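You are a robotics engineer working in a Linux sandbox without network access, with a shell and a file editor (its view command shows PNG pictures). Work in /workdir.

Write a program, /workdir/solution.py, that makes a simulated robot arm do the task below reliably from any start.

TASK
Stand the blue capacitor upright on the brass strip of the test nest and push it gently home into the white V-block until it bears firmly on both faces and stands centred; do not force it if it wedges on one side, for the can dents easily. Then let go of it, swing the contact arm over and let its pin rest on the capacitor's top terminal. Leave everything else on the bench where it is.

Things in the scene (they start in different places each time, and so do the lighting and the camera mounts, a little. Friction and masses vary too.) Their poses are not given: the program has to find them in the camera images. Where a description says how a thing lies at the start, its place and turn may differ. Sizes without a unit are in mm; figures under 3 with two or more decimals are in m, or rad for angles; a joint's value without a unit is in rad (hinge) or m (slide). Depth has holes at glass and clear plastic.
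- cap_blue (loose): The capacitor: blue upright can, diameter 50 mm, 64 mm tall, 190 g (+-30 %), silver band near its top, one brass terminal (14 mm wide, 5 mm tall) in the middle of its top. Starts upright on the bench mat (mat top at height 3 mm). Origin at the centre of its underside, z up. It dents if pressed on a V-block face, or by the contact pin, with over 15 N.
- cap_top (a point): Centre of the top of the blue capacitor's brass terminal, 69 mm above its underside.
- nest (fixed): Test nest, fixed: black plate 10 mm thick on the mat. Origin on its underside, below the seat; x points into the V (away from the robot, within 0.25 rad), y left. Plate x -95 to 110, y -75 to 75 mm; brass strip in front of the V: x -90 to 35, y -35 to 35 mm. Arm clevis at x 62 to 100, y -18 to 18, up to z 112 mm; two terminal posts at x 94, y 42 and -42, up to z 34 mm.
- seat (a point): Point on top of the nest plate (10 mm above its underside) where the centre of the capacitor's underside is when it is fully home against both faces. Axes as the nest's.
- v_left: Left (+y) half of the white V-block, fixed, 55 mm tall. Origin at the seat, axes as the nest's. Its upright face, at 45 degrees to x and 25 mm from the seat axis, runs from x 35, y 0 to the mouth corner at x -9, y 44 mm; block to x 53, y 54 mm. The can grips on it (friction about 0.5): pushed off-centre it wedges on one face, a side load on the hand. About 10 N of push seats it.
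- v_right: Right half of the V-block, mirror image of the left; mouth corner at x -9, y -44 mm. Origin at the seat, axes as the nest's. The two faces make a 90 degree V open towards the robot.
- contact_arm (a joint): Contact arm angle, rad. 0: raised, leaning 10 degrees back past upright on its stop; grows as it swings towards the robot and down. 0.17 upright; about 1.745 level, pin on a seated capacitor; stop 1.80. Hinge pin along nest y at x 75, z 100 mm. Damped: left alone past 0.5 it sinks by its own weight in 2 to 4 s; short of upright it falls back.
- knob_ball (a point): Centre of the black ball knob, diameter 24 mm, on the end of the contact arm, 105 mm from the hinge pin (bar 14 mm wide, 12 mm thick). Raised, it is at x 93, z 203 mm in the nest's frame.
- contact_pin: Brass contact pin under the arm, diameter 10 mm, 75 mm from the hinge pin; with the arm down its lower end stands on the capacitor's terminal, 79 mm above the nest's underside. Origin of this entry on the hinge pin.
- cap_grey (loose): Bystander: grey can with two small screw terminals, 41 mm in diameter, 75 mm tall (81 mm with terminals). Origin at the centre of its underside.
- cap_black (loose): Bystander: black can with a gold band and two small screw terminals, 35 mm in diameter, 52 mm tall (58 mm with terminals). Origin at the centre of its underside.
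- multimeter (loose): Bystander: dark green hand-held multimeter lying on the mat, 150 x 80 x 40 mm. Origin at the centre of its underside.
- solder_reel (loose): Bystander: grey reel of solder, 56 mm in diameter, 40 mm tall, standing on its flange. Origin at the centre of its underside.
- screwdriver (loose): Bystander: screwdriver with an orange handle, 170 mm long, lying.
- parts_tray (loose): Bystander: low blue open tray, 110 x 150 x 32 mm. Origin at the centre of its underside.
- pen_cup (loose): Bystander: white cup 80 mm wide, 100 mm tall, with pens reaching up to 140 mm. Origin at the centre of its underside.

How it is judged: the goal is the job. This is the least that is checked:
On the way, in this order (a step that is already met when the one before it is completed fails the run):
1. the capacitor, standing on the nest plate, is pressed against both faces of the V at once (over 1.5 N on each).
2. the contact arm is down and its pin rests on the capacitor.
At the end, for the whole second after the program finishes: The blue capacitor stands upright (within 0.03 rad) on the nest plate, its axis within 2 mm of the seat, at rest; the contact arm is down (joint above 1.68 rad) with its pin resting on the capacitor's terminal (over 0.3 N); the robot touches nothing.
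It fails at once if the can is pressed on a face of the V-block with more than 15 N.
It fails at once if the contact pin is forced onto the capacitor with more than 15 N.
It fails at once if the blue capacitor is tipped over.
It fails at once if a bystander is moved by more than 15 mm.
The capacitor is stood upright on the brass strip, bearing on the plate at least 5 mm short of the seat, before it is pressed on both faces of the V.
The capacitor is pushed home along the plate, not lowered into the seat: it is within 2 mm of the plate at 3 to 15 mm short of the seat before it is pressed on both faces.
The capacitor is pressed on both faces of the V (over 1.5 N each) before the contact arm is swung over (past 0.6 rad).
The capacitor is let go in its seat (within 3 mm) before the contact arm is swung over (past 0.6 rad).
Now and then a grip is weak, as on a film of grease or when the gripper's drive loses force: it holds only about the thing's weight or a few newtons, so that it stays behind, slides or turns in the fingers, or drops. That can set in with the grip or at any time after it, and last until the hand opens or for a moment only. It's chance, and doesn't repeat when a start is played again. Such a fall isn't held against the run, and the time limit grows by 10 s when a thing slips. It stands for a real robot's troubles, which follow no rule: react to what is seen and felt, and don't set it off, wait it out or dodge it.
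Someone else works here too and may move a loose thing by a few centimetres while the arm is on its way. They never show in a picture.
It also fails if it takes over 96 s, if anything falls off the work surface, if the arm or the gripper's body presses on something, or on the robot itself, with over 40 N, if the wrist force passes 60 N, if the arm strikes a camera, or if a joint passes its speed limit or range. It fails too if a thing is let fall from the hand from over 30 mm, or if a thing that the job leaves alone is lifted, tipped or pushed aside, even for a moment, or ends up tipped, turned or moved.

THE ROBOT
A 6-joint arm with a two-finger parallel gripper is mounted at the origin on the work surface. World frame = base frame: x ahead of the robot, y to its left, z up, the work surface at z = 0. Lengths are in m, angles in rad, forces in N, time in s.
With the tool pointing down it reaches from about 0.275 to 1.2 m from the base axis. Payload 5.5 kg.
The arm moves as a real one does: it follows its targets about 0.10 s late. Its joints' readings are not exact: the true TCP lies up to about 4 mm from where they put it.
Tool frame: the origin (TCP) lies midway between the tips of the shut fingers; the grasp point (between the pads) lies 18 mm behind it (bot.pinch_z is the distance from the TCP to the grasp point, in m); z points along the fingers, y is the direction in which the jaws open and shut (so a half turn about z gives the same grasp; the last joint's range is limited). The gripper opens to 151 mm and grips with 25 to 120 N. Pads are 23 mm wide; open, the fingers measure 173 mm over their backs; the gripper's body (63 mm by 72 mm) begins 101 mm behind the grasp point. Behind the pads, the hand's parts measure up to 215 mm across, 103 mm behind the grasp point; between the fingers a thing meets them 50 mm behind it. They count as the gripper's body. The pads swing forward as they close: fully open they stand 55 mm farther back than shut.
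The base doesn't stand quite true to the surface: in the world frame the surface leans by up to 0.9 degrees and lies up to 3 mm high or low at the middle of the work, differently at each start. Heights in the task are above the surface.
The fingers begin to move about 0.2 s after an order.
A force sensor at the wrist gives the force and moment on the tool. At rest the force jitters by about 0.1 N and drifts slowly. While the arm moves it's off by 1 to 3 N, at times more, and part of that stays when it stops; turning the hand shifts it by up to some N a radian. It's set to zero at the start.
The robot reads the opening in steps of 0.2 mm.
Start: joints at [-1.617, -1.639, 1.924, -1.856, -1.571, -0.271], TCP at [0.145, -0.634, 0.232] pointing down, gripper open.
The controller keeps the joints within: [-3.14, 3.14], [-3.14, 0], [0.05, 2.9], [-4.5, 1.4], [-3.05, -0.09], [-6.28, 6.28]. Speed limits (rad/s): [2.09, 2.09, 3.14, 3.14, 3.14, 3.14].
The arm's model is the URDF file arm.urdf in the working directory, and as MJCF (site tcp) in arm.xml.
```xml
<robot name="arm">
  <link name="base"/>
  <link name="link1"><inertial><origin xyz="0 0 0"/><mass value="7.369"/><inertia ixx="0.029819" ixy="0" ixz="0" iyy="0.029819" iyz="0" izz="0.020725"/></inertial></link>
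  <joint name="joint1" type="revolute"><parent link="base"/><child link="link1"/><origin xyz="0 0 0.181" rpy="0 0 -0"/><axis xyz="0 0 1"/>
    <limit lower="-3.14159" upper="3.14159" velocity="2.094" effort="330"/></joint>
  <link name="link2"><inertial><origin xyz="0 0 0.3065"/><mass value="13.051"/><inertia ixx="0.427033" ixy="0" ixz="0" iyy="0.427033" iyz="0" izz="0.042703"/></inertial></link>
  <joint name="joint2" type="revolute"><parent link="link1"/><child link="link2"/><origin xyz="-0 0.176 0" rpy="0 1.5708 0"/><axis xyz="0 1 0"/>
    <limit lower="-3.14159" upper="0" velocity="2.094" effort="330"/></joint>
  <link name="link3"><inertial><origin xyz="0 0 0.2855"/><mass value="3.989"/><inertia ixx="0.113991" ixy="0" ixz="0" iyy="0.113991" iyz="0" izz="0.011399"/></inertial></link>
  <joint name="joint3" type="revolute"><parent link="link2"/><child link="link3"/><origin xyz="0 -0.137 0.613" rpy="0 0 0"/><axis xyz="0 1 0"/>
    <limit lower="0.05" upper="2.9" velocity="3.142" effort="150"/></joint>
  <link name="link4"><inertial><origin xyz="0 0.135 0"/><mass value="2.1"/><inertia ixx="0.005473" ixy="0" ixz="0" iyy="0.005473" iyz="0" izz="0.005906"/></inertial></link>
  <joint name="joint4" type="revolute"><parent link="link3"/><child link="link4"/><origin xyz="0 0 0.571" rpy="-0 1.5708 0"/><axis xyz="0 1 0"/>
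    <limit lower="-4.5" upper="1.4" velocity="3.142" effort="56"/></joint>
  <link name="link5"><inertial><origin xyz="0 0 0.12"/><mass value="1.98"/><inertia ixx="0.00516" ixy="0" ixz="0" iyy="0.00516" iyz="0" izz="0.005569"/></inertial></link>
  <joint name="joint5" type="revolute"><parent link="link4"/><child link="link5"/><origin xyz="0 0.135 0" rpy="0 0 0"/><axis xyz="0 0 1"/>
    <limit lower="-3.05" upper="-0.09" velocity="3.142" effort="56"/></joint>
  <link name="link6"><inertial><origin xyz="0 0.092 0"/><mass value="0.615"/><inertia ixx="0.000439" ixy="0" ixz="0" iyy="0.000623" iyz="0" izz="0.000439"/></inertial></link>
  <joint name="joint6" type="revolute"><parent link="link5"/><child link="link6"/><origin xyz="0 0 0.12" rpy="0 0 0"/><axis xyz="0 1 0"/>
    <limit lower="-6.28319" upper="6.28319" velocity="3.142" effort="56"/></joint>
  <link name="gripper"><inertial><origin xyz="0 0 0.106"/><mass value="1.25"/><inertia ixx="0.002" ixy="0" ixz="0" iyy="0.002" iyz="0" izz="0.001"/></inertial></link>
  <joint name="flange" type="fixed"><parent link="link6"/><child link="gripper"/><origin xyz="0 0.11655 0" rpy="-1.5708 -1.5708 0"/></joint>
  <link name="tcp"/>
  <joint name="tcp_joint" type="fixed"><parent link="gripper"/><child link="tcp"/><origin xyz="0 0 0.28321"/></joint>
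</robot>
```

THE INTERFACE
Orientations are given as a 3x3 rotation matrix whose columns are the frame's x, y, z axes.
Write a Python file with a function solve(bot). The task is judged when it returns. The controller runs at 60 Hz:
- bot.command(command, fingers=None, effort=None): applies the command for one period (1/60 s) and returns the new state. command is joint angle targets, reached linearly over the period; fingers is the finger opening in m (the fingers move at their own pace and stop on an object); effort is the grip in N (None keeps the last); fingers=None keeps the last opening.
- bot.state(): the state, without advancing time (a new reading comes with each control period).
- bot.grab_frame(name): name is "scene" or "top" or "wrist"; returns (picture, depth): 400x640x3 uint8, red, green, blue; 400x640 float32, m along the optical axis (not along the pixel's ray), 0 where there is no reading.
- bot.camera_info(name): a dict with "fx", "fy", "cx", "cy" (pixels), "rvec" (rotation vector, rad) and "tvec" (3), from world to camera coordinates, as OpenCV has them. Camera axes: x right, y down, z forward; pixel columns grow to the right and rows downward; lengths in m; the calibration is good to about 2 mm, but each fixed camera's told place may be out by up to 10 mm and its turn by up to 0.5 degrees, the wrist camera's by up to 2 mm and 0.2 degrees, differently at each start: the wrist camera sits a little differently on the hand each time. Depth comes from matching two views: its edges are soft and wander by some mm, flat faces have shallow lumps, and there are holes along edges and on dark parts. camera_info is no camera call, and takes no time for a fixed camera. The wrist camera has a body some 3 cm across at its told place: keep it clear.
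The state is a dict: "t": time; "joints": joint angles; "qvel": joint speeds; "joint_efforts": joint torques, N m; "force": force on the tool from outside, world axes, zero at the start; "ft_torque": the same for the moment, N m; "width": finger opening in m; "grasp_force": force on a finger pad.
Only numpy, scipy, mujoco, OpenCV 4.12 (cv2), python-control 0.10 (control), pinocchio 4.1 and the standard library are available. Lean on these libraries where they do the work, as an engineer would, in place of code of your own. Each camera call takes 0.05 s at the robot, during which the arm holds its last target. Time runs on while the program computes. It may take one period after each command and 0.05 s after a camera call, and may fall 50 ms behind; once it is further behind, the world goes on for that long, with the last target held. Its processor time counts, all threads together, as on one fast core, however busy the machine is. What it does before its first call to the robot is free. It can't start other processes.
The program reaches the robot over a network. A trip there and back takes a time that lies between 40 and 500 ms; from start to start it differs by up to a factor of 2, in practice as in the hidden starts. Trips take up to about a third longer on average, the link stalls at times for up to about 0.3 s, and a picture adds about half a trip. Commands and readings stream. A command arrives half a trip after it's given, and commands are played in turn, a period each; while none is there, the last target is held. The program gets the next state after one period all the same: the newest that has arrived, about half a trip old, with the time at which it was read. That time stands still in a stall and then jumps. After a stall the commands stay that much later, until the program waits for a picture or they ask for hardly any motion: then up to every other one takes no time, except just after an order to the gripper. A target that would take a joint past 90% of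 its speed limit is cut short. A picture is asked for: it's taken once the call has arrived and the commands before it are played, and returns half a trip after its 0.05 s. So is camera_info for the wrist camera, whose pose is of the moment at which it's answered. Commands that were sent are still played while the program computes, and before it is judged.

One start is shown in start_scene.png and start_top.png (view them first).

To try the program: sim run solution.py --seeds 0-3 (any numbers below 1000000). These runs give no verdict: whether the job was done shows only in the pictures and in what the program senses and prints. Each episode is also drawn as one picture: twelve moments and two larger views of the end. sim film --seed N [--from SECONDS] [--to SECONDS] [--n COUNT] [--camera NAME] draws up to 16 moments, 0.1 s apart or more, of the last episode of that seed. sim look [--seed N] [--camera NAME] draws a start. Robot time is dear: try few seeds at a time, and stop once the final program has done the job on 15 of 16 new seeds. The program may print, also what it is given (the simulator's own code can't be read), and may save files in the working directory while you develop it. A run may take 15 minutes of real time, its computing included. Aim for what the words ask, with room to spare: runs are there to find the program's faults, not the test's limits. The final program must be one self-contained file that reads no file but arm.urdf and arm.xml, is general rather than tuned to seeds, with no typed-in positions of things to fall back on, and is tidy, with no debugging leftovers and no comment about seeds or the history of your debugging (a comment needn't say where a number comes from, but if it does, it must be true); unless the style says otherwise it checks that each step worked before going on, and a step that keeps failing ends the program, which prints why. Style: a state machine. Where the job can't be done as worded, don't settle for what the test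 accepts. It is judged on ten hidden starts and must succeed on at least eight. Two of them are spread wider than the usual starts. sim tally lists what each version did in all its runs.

View /workdir/start_scene.png

View /workdir/start_top.png

```bash
cd /workdir; ls -la; cat arm.xml; sim --help; nproc; python -V
```

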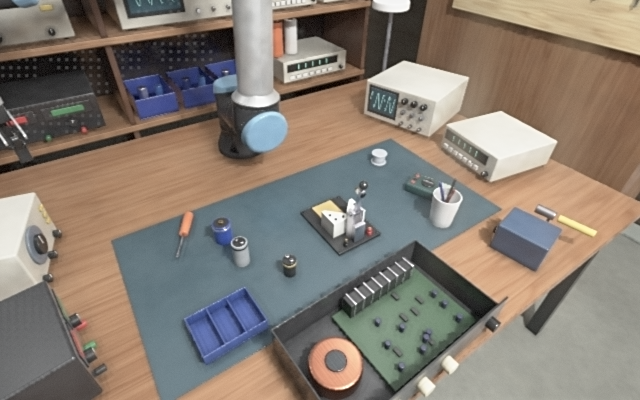

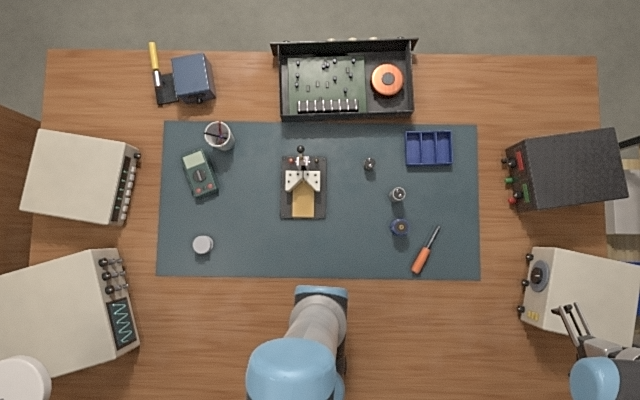

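```text
total 740
drwxr-xr-x  3 agent agent   4096 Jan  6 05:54 .
drwxr-xr-x 23 root  root    4096 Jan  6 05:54 ..
-rw-r--r--  1 agent agent   2863 Jan  1  1970 arm.urdf
-rw-r--r--  1 agent agent   1917 Jan  1  1970 arm.xml
drwxr-xr-x  2 agent agent   4096 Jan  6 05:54 pics
-rw-r--r--  1 agent agent 372733 Jan  1  1970 start_scene.png
-rw-r--r--  1 agent agent 361608 Jan  1  1970 start_top.png
<mujoco model="arm">
  <compiler angle="radian" eulerseq="XYZ"/>
  <worldbody>
    <body name="link1" pos="0 0 0.181" euler="0 0 -0">
      <joint name="joint1" axis="0 0 1" range="-3.14159 3.14159" armature="7.42"/>
      <inertial pos="0 0 0" mass="7.369" fullinertia="0.029819 0.029819 0.020725 0 0 0"/>
      <body name="link2" pos="-0 0.176 0" euler="0 1.5708 0">
        <joint name="joint2" axis="0 1 0" range="-3.14159 0" armature="7.43"/>
        <inertial pos="0 0 0.3065" mass="13.051" fullinertia="0.427033 0.427033 0.042703 0 0 0"/>
        <body name="link3" pos="0 -0.137 0.613" euler="0 0 0">
          <joint name="joint3" axis="0 1 0" range="0.05 2.9" armature="2.79"/>
          <inertial pos="0 0 0.2855" mass="3.989" fullinertia="0.113991 0.113991 0.011399 0 0 0"/>
          <body name="link4" pos="0 0 0.571" euler="-0 1.5708 0">
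            <joint name="joint4" axis="0 1 0" range="-4.5 1.4" armature="0.85"/>
            <inertial pos="0 0.135 0" mass="2.1" fullinertia="0.005473 0.005473 0.005906 0 0 0"/>
            <body name="link5" pos="0 0.135 0" euler="0 0 0">
              <joint name="joint5" axis="0 0 1" range="-3.05 -0.09" armature="0.842"/>
              <inertial pos="0 0 0.12" mass="1.98" fullinertia="0.00516 0.00516 0.005569 0 0 0"/>
              <body name="link6" pos="0 0 0.12" euler="0 0 0">
                <joint name="joint6" axis="0 1 0" range="-6.28319 6.28319" armature="0.833"/>
                <inertial pos="0 0.092 0" mass="0.615" fullinertia="0.000439 0.000623 0.000439 0 0 0"/>
                <body name="gripper" pos="0 0.11655 0" euler="-1.5708 -1.5708 0">
                  <inertial pos="0 0 0.106" mass="1.25" diaginertia="0.002 0.002 0.001"/>
                  <site name="tcp" pos="0 0 0.28321"/>
                </body>
              </body>
            </body>
          </body>
        </body>
      </body>
    </body>
  </worldbody>
</mujoco>usage: sim [-h] {run,look,film,tally} ...

positional arguments:
  {run,look,film,tally}

options:
  -h, --help            show this help message and exit
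4
Python 3.13.15
```

```bash
cd /workdir; for c in run look film tally; do sim $c --help; done; ls pics; for s in 1 2 3 4 5 6; do sim look --seed $s --camera top; done; sim look --seed 1 --camera wrist; python -c "import cv2, mujoco, pinocchio, scipy; print('ok')"; python -c "import matplotlib"
```

```text
usage: sim run [-h] [--seeds SEEDS] [--film] program

positional arguments:
  program

options:
  -h, --help     show this help message and exit
  --seeds SEEDS
  --film
usage: sim look [-h] [--seed SEED] [--camera CAMERA]

options:
  -h, --help       show this help message and exit
  --seed SEED
  --camera CAMERA
usage: sim film [-h] [--seed SEED] [--from START] [--to STOP] [--n N]
                [--camera CAMERA]

options:
  -h, --help       show this help message and exit
  --seed SEED
  --from START
  --to STOP
  --n N
  --camera CAMERA
usage: sim tally [-h] [program]

positional arguments:
  program

options:
  -h, --help  show this help message and exit
picture: /workdir/pics/look_1.png
picture: /workdir/pics/look_2.png
picture: /workdir/pics/look_3.png
picture: /workdir/pics/look_4.png
picture: /workdir/pics/look_5.png
picture: /workdir/pics/look_6.png
picture: /workdir/pics/look_7.png
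ok
```

```bash
cd /workdir; python -c "
import cv2,numpy as np
im=[cv2.imread(f'pics/look_{i}.png') for i in range(1,8)]
print([i.shape for i in im])
im=[cv2.resize(i,(640,400)) for i in im]+[np.zeros((400,640,3),np.uint8)]
cv2.imwrite('m.png',np.vstack([np.hstack(im[i:i+2]) for i in range(0,8,2)]))"
```

View /workdir/m.png

```text
[(400, 640, 3), (400, 640, 3), (400, 640, 3), (400, 640, 3), (400, 640, 3), (400, 640, 3), (400, 640, 3)]
```

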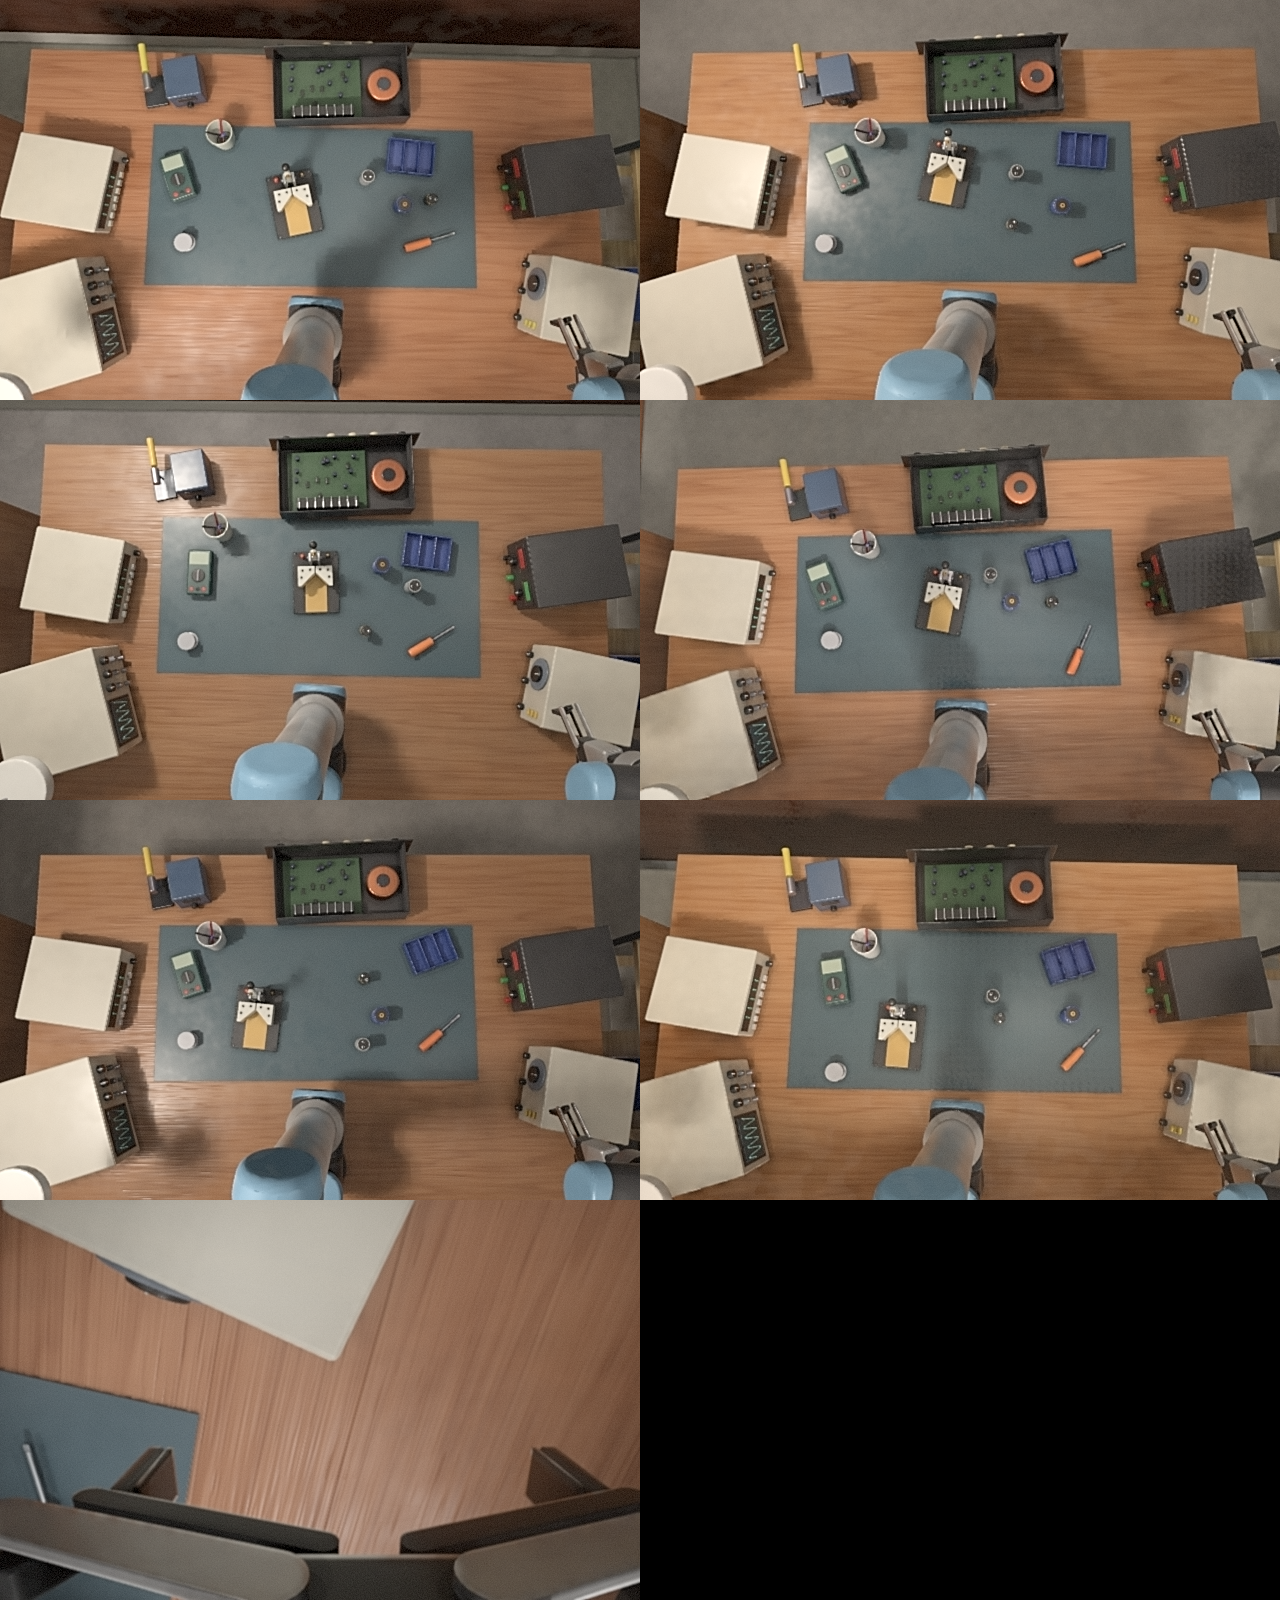

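```bash
cd /workdir; mkdir -p data; cat > probe0.py <<'E'
import numpy as np, pickle, time, mujoco, cv2, os
def solve(bot):
    m=mujoco.MjModel.from_xml_path('arm.xml'); d=mujoco.MjData(m)
    s=bot.state(); q=np.array(s['joints']); print(s, bot.pinch_z, [a for a in dir(bot) if a[0]!='_'])
    out={}
    for c in ('top','scene','wrist'):
        t0=bot.state()['t']; f=bot.grab_frame(c); t1=bot.state()['t']; i=bot.camera_info(c); t2=bot.state()['t']
        out[c]=(f,i); print(c,t0,t1,t2,i)
    d.qpos[:]=q; mujoco.mj_kinematics(m,d); p=d.site_xpos[0]; R=d.site_xmat[0].reshape(3,3)
    Rc=cv2.Rodrigues(np.array(i['rvec']))[0]; pc=-Rc.T@np.array(i['tvec'])
    print('tool',p,R.round(3),'cam in tool',R.T@(pc-p),(R.T@Rc.T).round(4))
    L=[]
    for k in range(70):
        qq=q.copy(); qq[5]+=0.01*(k>=10); s=bot.command(qq); L.append((round(s['t'],3),round(s['joints'][5]-q[5],4)))
    print(L)
    pickle.dump(out,open('data/p0_%d.pkl'%len(os.listdir('data')),'wb'))
E
sim run probe0.py --seeds 0-1; ls data pics
```

```text
seed 0: ran (3.23 s)
  peaks (forces smoothed over 0.04 s; joint_speed as a share of its limit): {'wrist_N': 0.04, 'joint_speed': 0.03}
  printed:
    {'t': 0.0, 'joints': array([-1.61701259, -1.63870682,  1.9242241 , -1.85629523, -1.57080047,
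           -0.27103277]), 'qvel': array([ 0.00032327, -0.00022256, -0.00042765, -0.00028554, -0.00052704,
           -0.00020149]), 'joint_efforts': array([-1.99374664e-01, -3.99387800e+01, -4.72583550e+01, -4.58244982e+00,
           -1.41037698e-02,  2.18953279e-02]), 'force': array([0., 0., 0.]), 'ft_torque': array([-4.30621472e-05, -6.05898168e-04,  3.66514103e-04]), 'grasp_force': 0.0, 'width': 0.150728} 0.018 ['PlanningError', 'camera_info', 'command', 'grab_frame', 'pinch_z', 'state']
    top 0.0 0.1417 0.1417 {'fx': 411.5592504957482, 'fy': 411.5592504957482, 'cx': 324.26348334548237, 'cy': 196.79403901619244, 'rvec': array([ 2.17174403, -2.1549795 ,  0.10286068]), 'tvec': array([-0.02200527,  0.55073124,  1.30430135])}
    scene 0.1417 0.3667 0.3667 {'fx': 367.6053477727304, 'fy': 367.6053477727304, 'cx': 315.79383061739804, 'cy': 191.67685411784885, 'rvec': array([ 2.02054457,  1.0801743 , -0.50573627]), 'tvec': array([-0.27871042, -0.17117773,  1.46533909])}
    wrist 0.3667 0.5583 0.65 {'fx': 431.36257436745655, 'fy': 431.36257436745655, 'cx': 320.637213879397, 'cy': 206.96348614614197, 'rvec': array([-0.34503258,  3.0501908 ,  0.4789559 ]), 'tvec': array([0.01451264, 0.55825391, 0.6570996 ])}
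    tool [ 0.14487762 -0.63364811  0.23199773] [[ 0.223 -0.975 -0.   ]
     [-0.975 -0.223  0.   ]
     [-0.     0.    -1.   ]] cam in tool [ 0.08276781 -0.01484004 -0.22238539] [[ 4.000e-04 -9.519e-01 -3.065e-01]
     [ 1.000e+00  4.000e-04  1.000e-04]
     [ 1.000e-04 -3.065e-01  9.519e-01]]
    [(0.667, np.float64(0.0)), (0.7, np.float64(0.0)), (0.7, np.float64(0.0)), (0.717, np.float64(0.0)), (0.717, np.float64(0.0)), (0.717, np.float64(0.0)), (0.767, np.float64(0.0)), (0.792, np.float64(0.0)), (0.817, np.float64(0.0)), (0.833, np.float64(0.0)), (0.85, np.float64(0.0)), (0.867, np.float64(0.0)), (0.867, np.float64(0.0)), (0.883, np.float64(-0.0)), (0.9, np.float64(-0.0)), (0.925, np.float64(0.0)), (0.95, np.float64(0.0001)), (0.967, np.float64(0.0006)), (0.975, np.float64(0.0012)), (0.992, np.float64(0.0029)), (1.017, np.float64(0.0053)), (1.033, np.float64(0.0066)), (1.042, np.float64(0.0071)), (1.05, np.float64(0.0075)), (1.067, np.float64(0.0082)), (1.1, np.float64(0.0091)), (1.108, np.float64(0.0092)), (1.117, np.float64(0.0093)), (1.133, np.float64(0.0095)), (1.158, np.float64(0.0097)), (1.175, np.float64(0.0098)), (1.192, np.float64(0.0098)), (1.208, np.float64(0.0099)), (1.225, np.float64(0.0099)), (1.242, np.float64(0.0099)), (1.242, np.float64(0.0099)), (1.258, np.float64(0.01)), (1.3, np.float64(0.01)), (1.308, np.float64(0.01)), (1.317, np.float64(0.01)), (1.333, np.float64(0.01)), (1.358, np.float64(0.01)), (1.375, np.float64(0.01)), (1.375, np.float64(0.01)), (1.392, np.float64(0.01)), (1.425, np.float64(0.01)), (1.45, np.float64(0.01)), (1.467, np.float64(0.01)), (1.475, np.float64(0.01)), (1.483, np.float64(0.01)), (1.5, np.float64(0.01)), (1.533, np.float64(0.01)), (1.55, np.float64(0.01)), (1.567, np.float64(0.01)), (1.575, np.float64(0.01)), (1.592, np.float64(0.01)), (1.608, np.float64(0.01)), (1.625, np.float64(0.01)), (1.65, np.float64(0.01)), (1.667, np.float64(0.01)), (1.683, np.float64(0.01)), (1.7, np.float64(0.01)), (1.708, np.float64(0.01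)), (1.725, np.float64(0.01)), (1.742, np.float64(0.01)), (1.767, np.float64(0.01)), (1.775, np.float64(0.01)), (1.792, np.float64(0.01)), (1.808, np.float64(0.01)), (1.833, np.float64(0.01))]
seed 1: ran (3.48 s)
  peaks (forces smoothed over 0.04 s; joint_speed as a share of its limit): {'wrist_N': 0.05, 'joint_speed': 0.03}
  printed:
    {'t': 0.0, 'joints': array([-1.61699732, -1.63869279,  1.92420274, -1.85631042, -1.57079618,
           -0.27099243]), 'qvel': array([ 0.00019732,  0.00028401, -0.00063736,  0.00018871,  0.00112525,
            0.00043156]), 'joint_efforts': array([  0.62353368, -40.81677394, -47.07494616,  -4.54313519,
             0.08305889,   0.05099924]), 'force': array([0., 0., 0.]), 'ft_torque': array([0.0070227 , 0.00468153, 0.00264623]), 'grasp_force': 0.0, 'width': 0.150728} 0.018 ['PlanningError', 'camera_info', 'command', 'grab_frame', 'pinch_z', 'state']
    top 0.0 0.1833 0.1833 {'fx': 411.5592504957482, 'fy': 411.5592504957482, 'cx': 324.26348334548237, 'cy': 196.79403901619244, 'rvec': array([ 2.1994739 , -2.1650455 ,  0.12821104]), 'tvec': array([-0.03188664,  0.54809053,  1.28491749])}
    scene 0.1833 0.45 0.45 {'fx': 367.6053477727304, 'fy': 367.6053477727304, 'cx': 315.79383061739804, 'cy': 191.67685411784885, 'rvec': array([ 2.07504965,  1.06398634, -0.5170771 ]), 'tvec': array([-0.29656723, -0.20653836,  1.43879417])}
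    wrist 0.45 0.7167 0.8583 {'fx': 431.36257436745655, 'fy': 431.36257436745655, 'cx': 320.637213879397, 'cy': 206.96348614614197, 'rvec': array([-0.34503227,  3.0501909 ,  0.4789558 ]), 'tvec': array([0.01451438, 0.55825384, 0.65710071])}
    tool [ 0.14488814 -0.63366472  0.23200504] [[ 0.223 -0.975 -0.   ]
     [-0.975 -0.223  0.   ]
     [-0.     0.    -1.   ]] cam in tool [ 0.08275422 -0.01483672 -0.22237734] [[ 5.000e-04 -9.519e-01 -3.065e-01]
     [ 1.000e+00  5.000e-04  1.000e-04]
     [ 1.000e-04 -3.065e-01  9.519e-01]]
    [(0.875, np.float64(-0.0)), (0.892, np.float64(-0.0)), (0.908, np.float64(0.0)), (0.917, np.float64(-0.0)), (0.933, np.float64(-0.0)), (0.95, np.float64(-0.0)), (0.975, np.float64(-0.0)), (0.992, np.float64(0.0)), (1.008, np.float64(-0.0)), (1.025, np.float64(0.0)), (1.042, np.float64(-0.0)), (1.058, np.float64(0.0)), (1.075, np.float64(0.0)), (1.092, np.float64(0.0)), (1.108, np.float64(0.0)), (1.117, np.float64(0.0)), (1.133, np.float64(0.0)), (1.15, np.float64(0.0)), (1.167, np.float64(-0.0)), (1.183, np.float64(0.0001)), (1.2, np.float64(0.0006)), (1.208, np.float64(0.0012)), (1.225, np.float64(0.0028)), (1.242, np.float64(0.0045)), (1.258, np.float64(0.0059)), (1.292, np.float64(0.0079)), (1.308, np.float64(0.0085)), (1.325, np.float64(0.0089)), (1.342, np.float64(0.0092)), (1.358, np.float64(0.0094)), (1.367, np.float64(0.0095)), (1.383, np.float64(0.0097)), (1.4, np.float64(0.0098)), (1.417, np.float64(0.0098)), (1.433, np.float64(0.0099)), (1.45, np.float64(0.0099)), (1.467, np.float64(0.0099)), (1.467, np.float64(0.0099)), (1.467, np.float64(0.0099)), (1.525, np.float64(0.01)), (1.542, np.float64(0.01)), (1.558, np.float64(0.01)), (1.575, np.float64(0.01)), (1.592, np.float64(0.01)), (1.608, np.float64(0.01)), (1.617, np.float64(0.01)), (1.617, np.float64(0.01)), (1.633, np.float64(0.01)), (1.65, np.float64(0.01)), (1.667, np.float64(0.01)), (1.675, np.float64(0.01)), (1.692, np.float64(0.01)), (1.708, np.float64(0.01)), (1.758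, np.float64(0.01)), (1.775, np.float64(0.01)), (1.792, np.float64(0.01)), (1.808, np.float64(0.01)), (1.825, np.float64(0.01)), (1.842, np.float64(0.01)), (1.858, np.float64(0.01)), (1.867, np.float64(0.01)), (1.883, np.float64(0.01)), (1.9, np.float64(0.01)), (1.925, np.float64(0.01)), (1.942, np.float64(0.01)), (1.958, np.float64(0.01)), (1.975, np.float64(0.01)), (1.992, np.float64(0.01)), (2.008, np.float64(0.01)), (2.025, np.float64(0.01))]
seed 0 drawn, picture: /workdir/pics/film_2_0.png
seed 1 drawn, picture: /workdir/pics/film_2_1.png
2 run
data:
p0_0.pkl
p0_1.pkl

pics:
film_2_0.png
film_2_1.png
look_1.png
look_2.png
look_3.png
look_4.png
look_5.png
look_6.png
look_7.png
```

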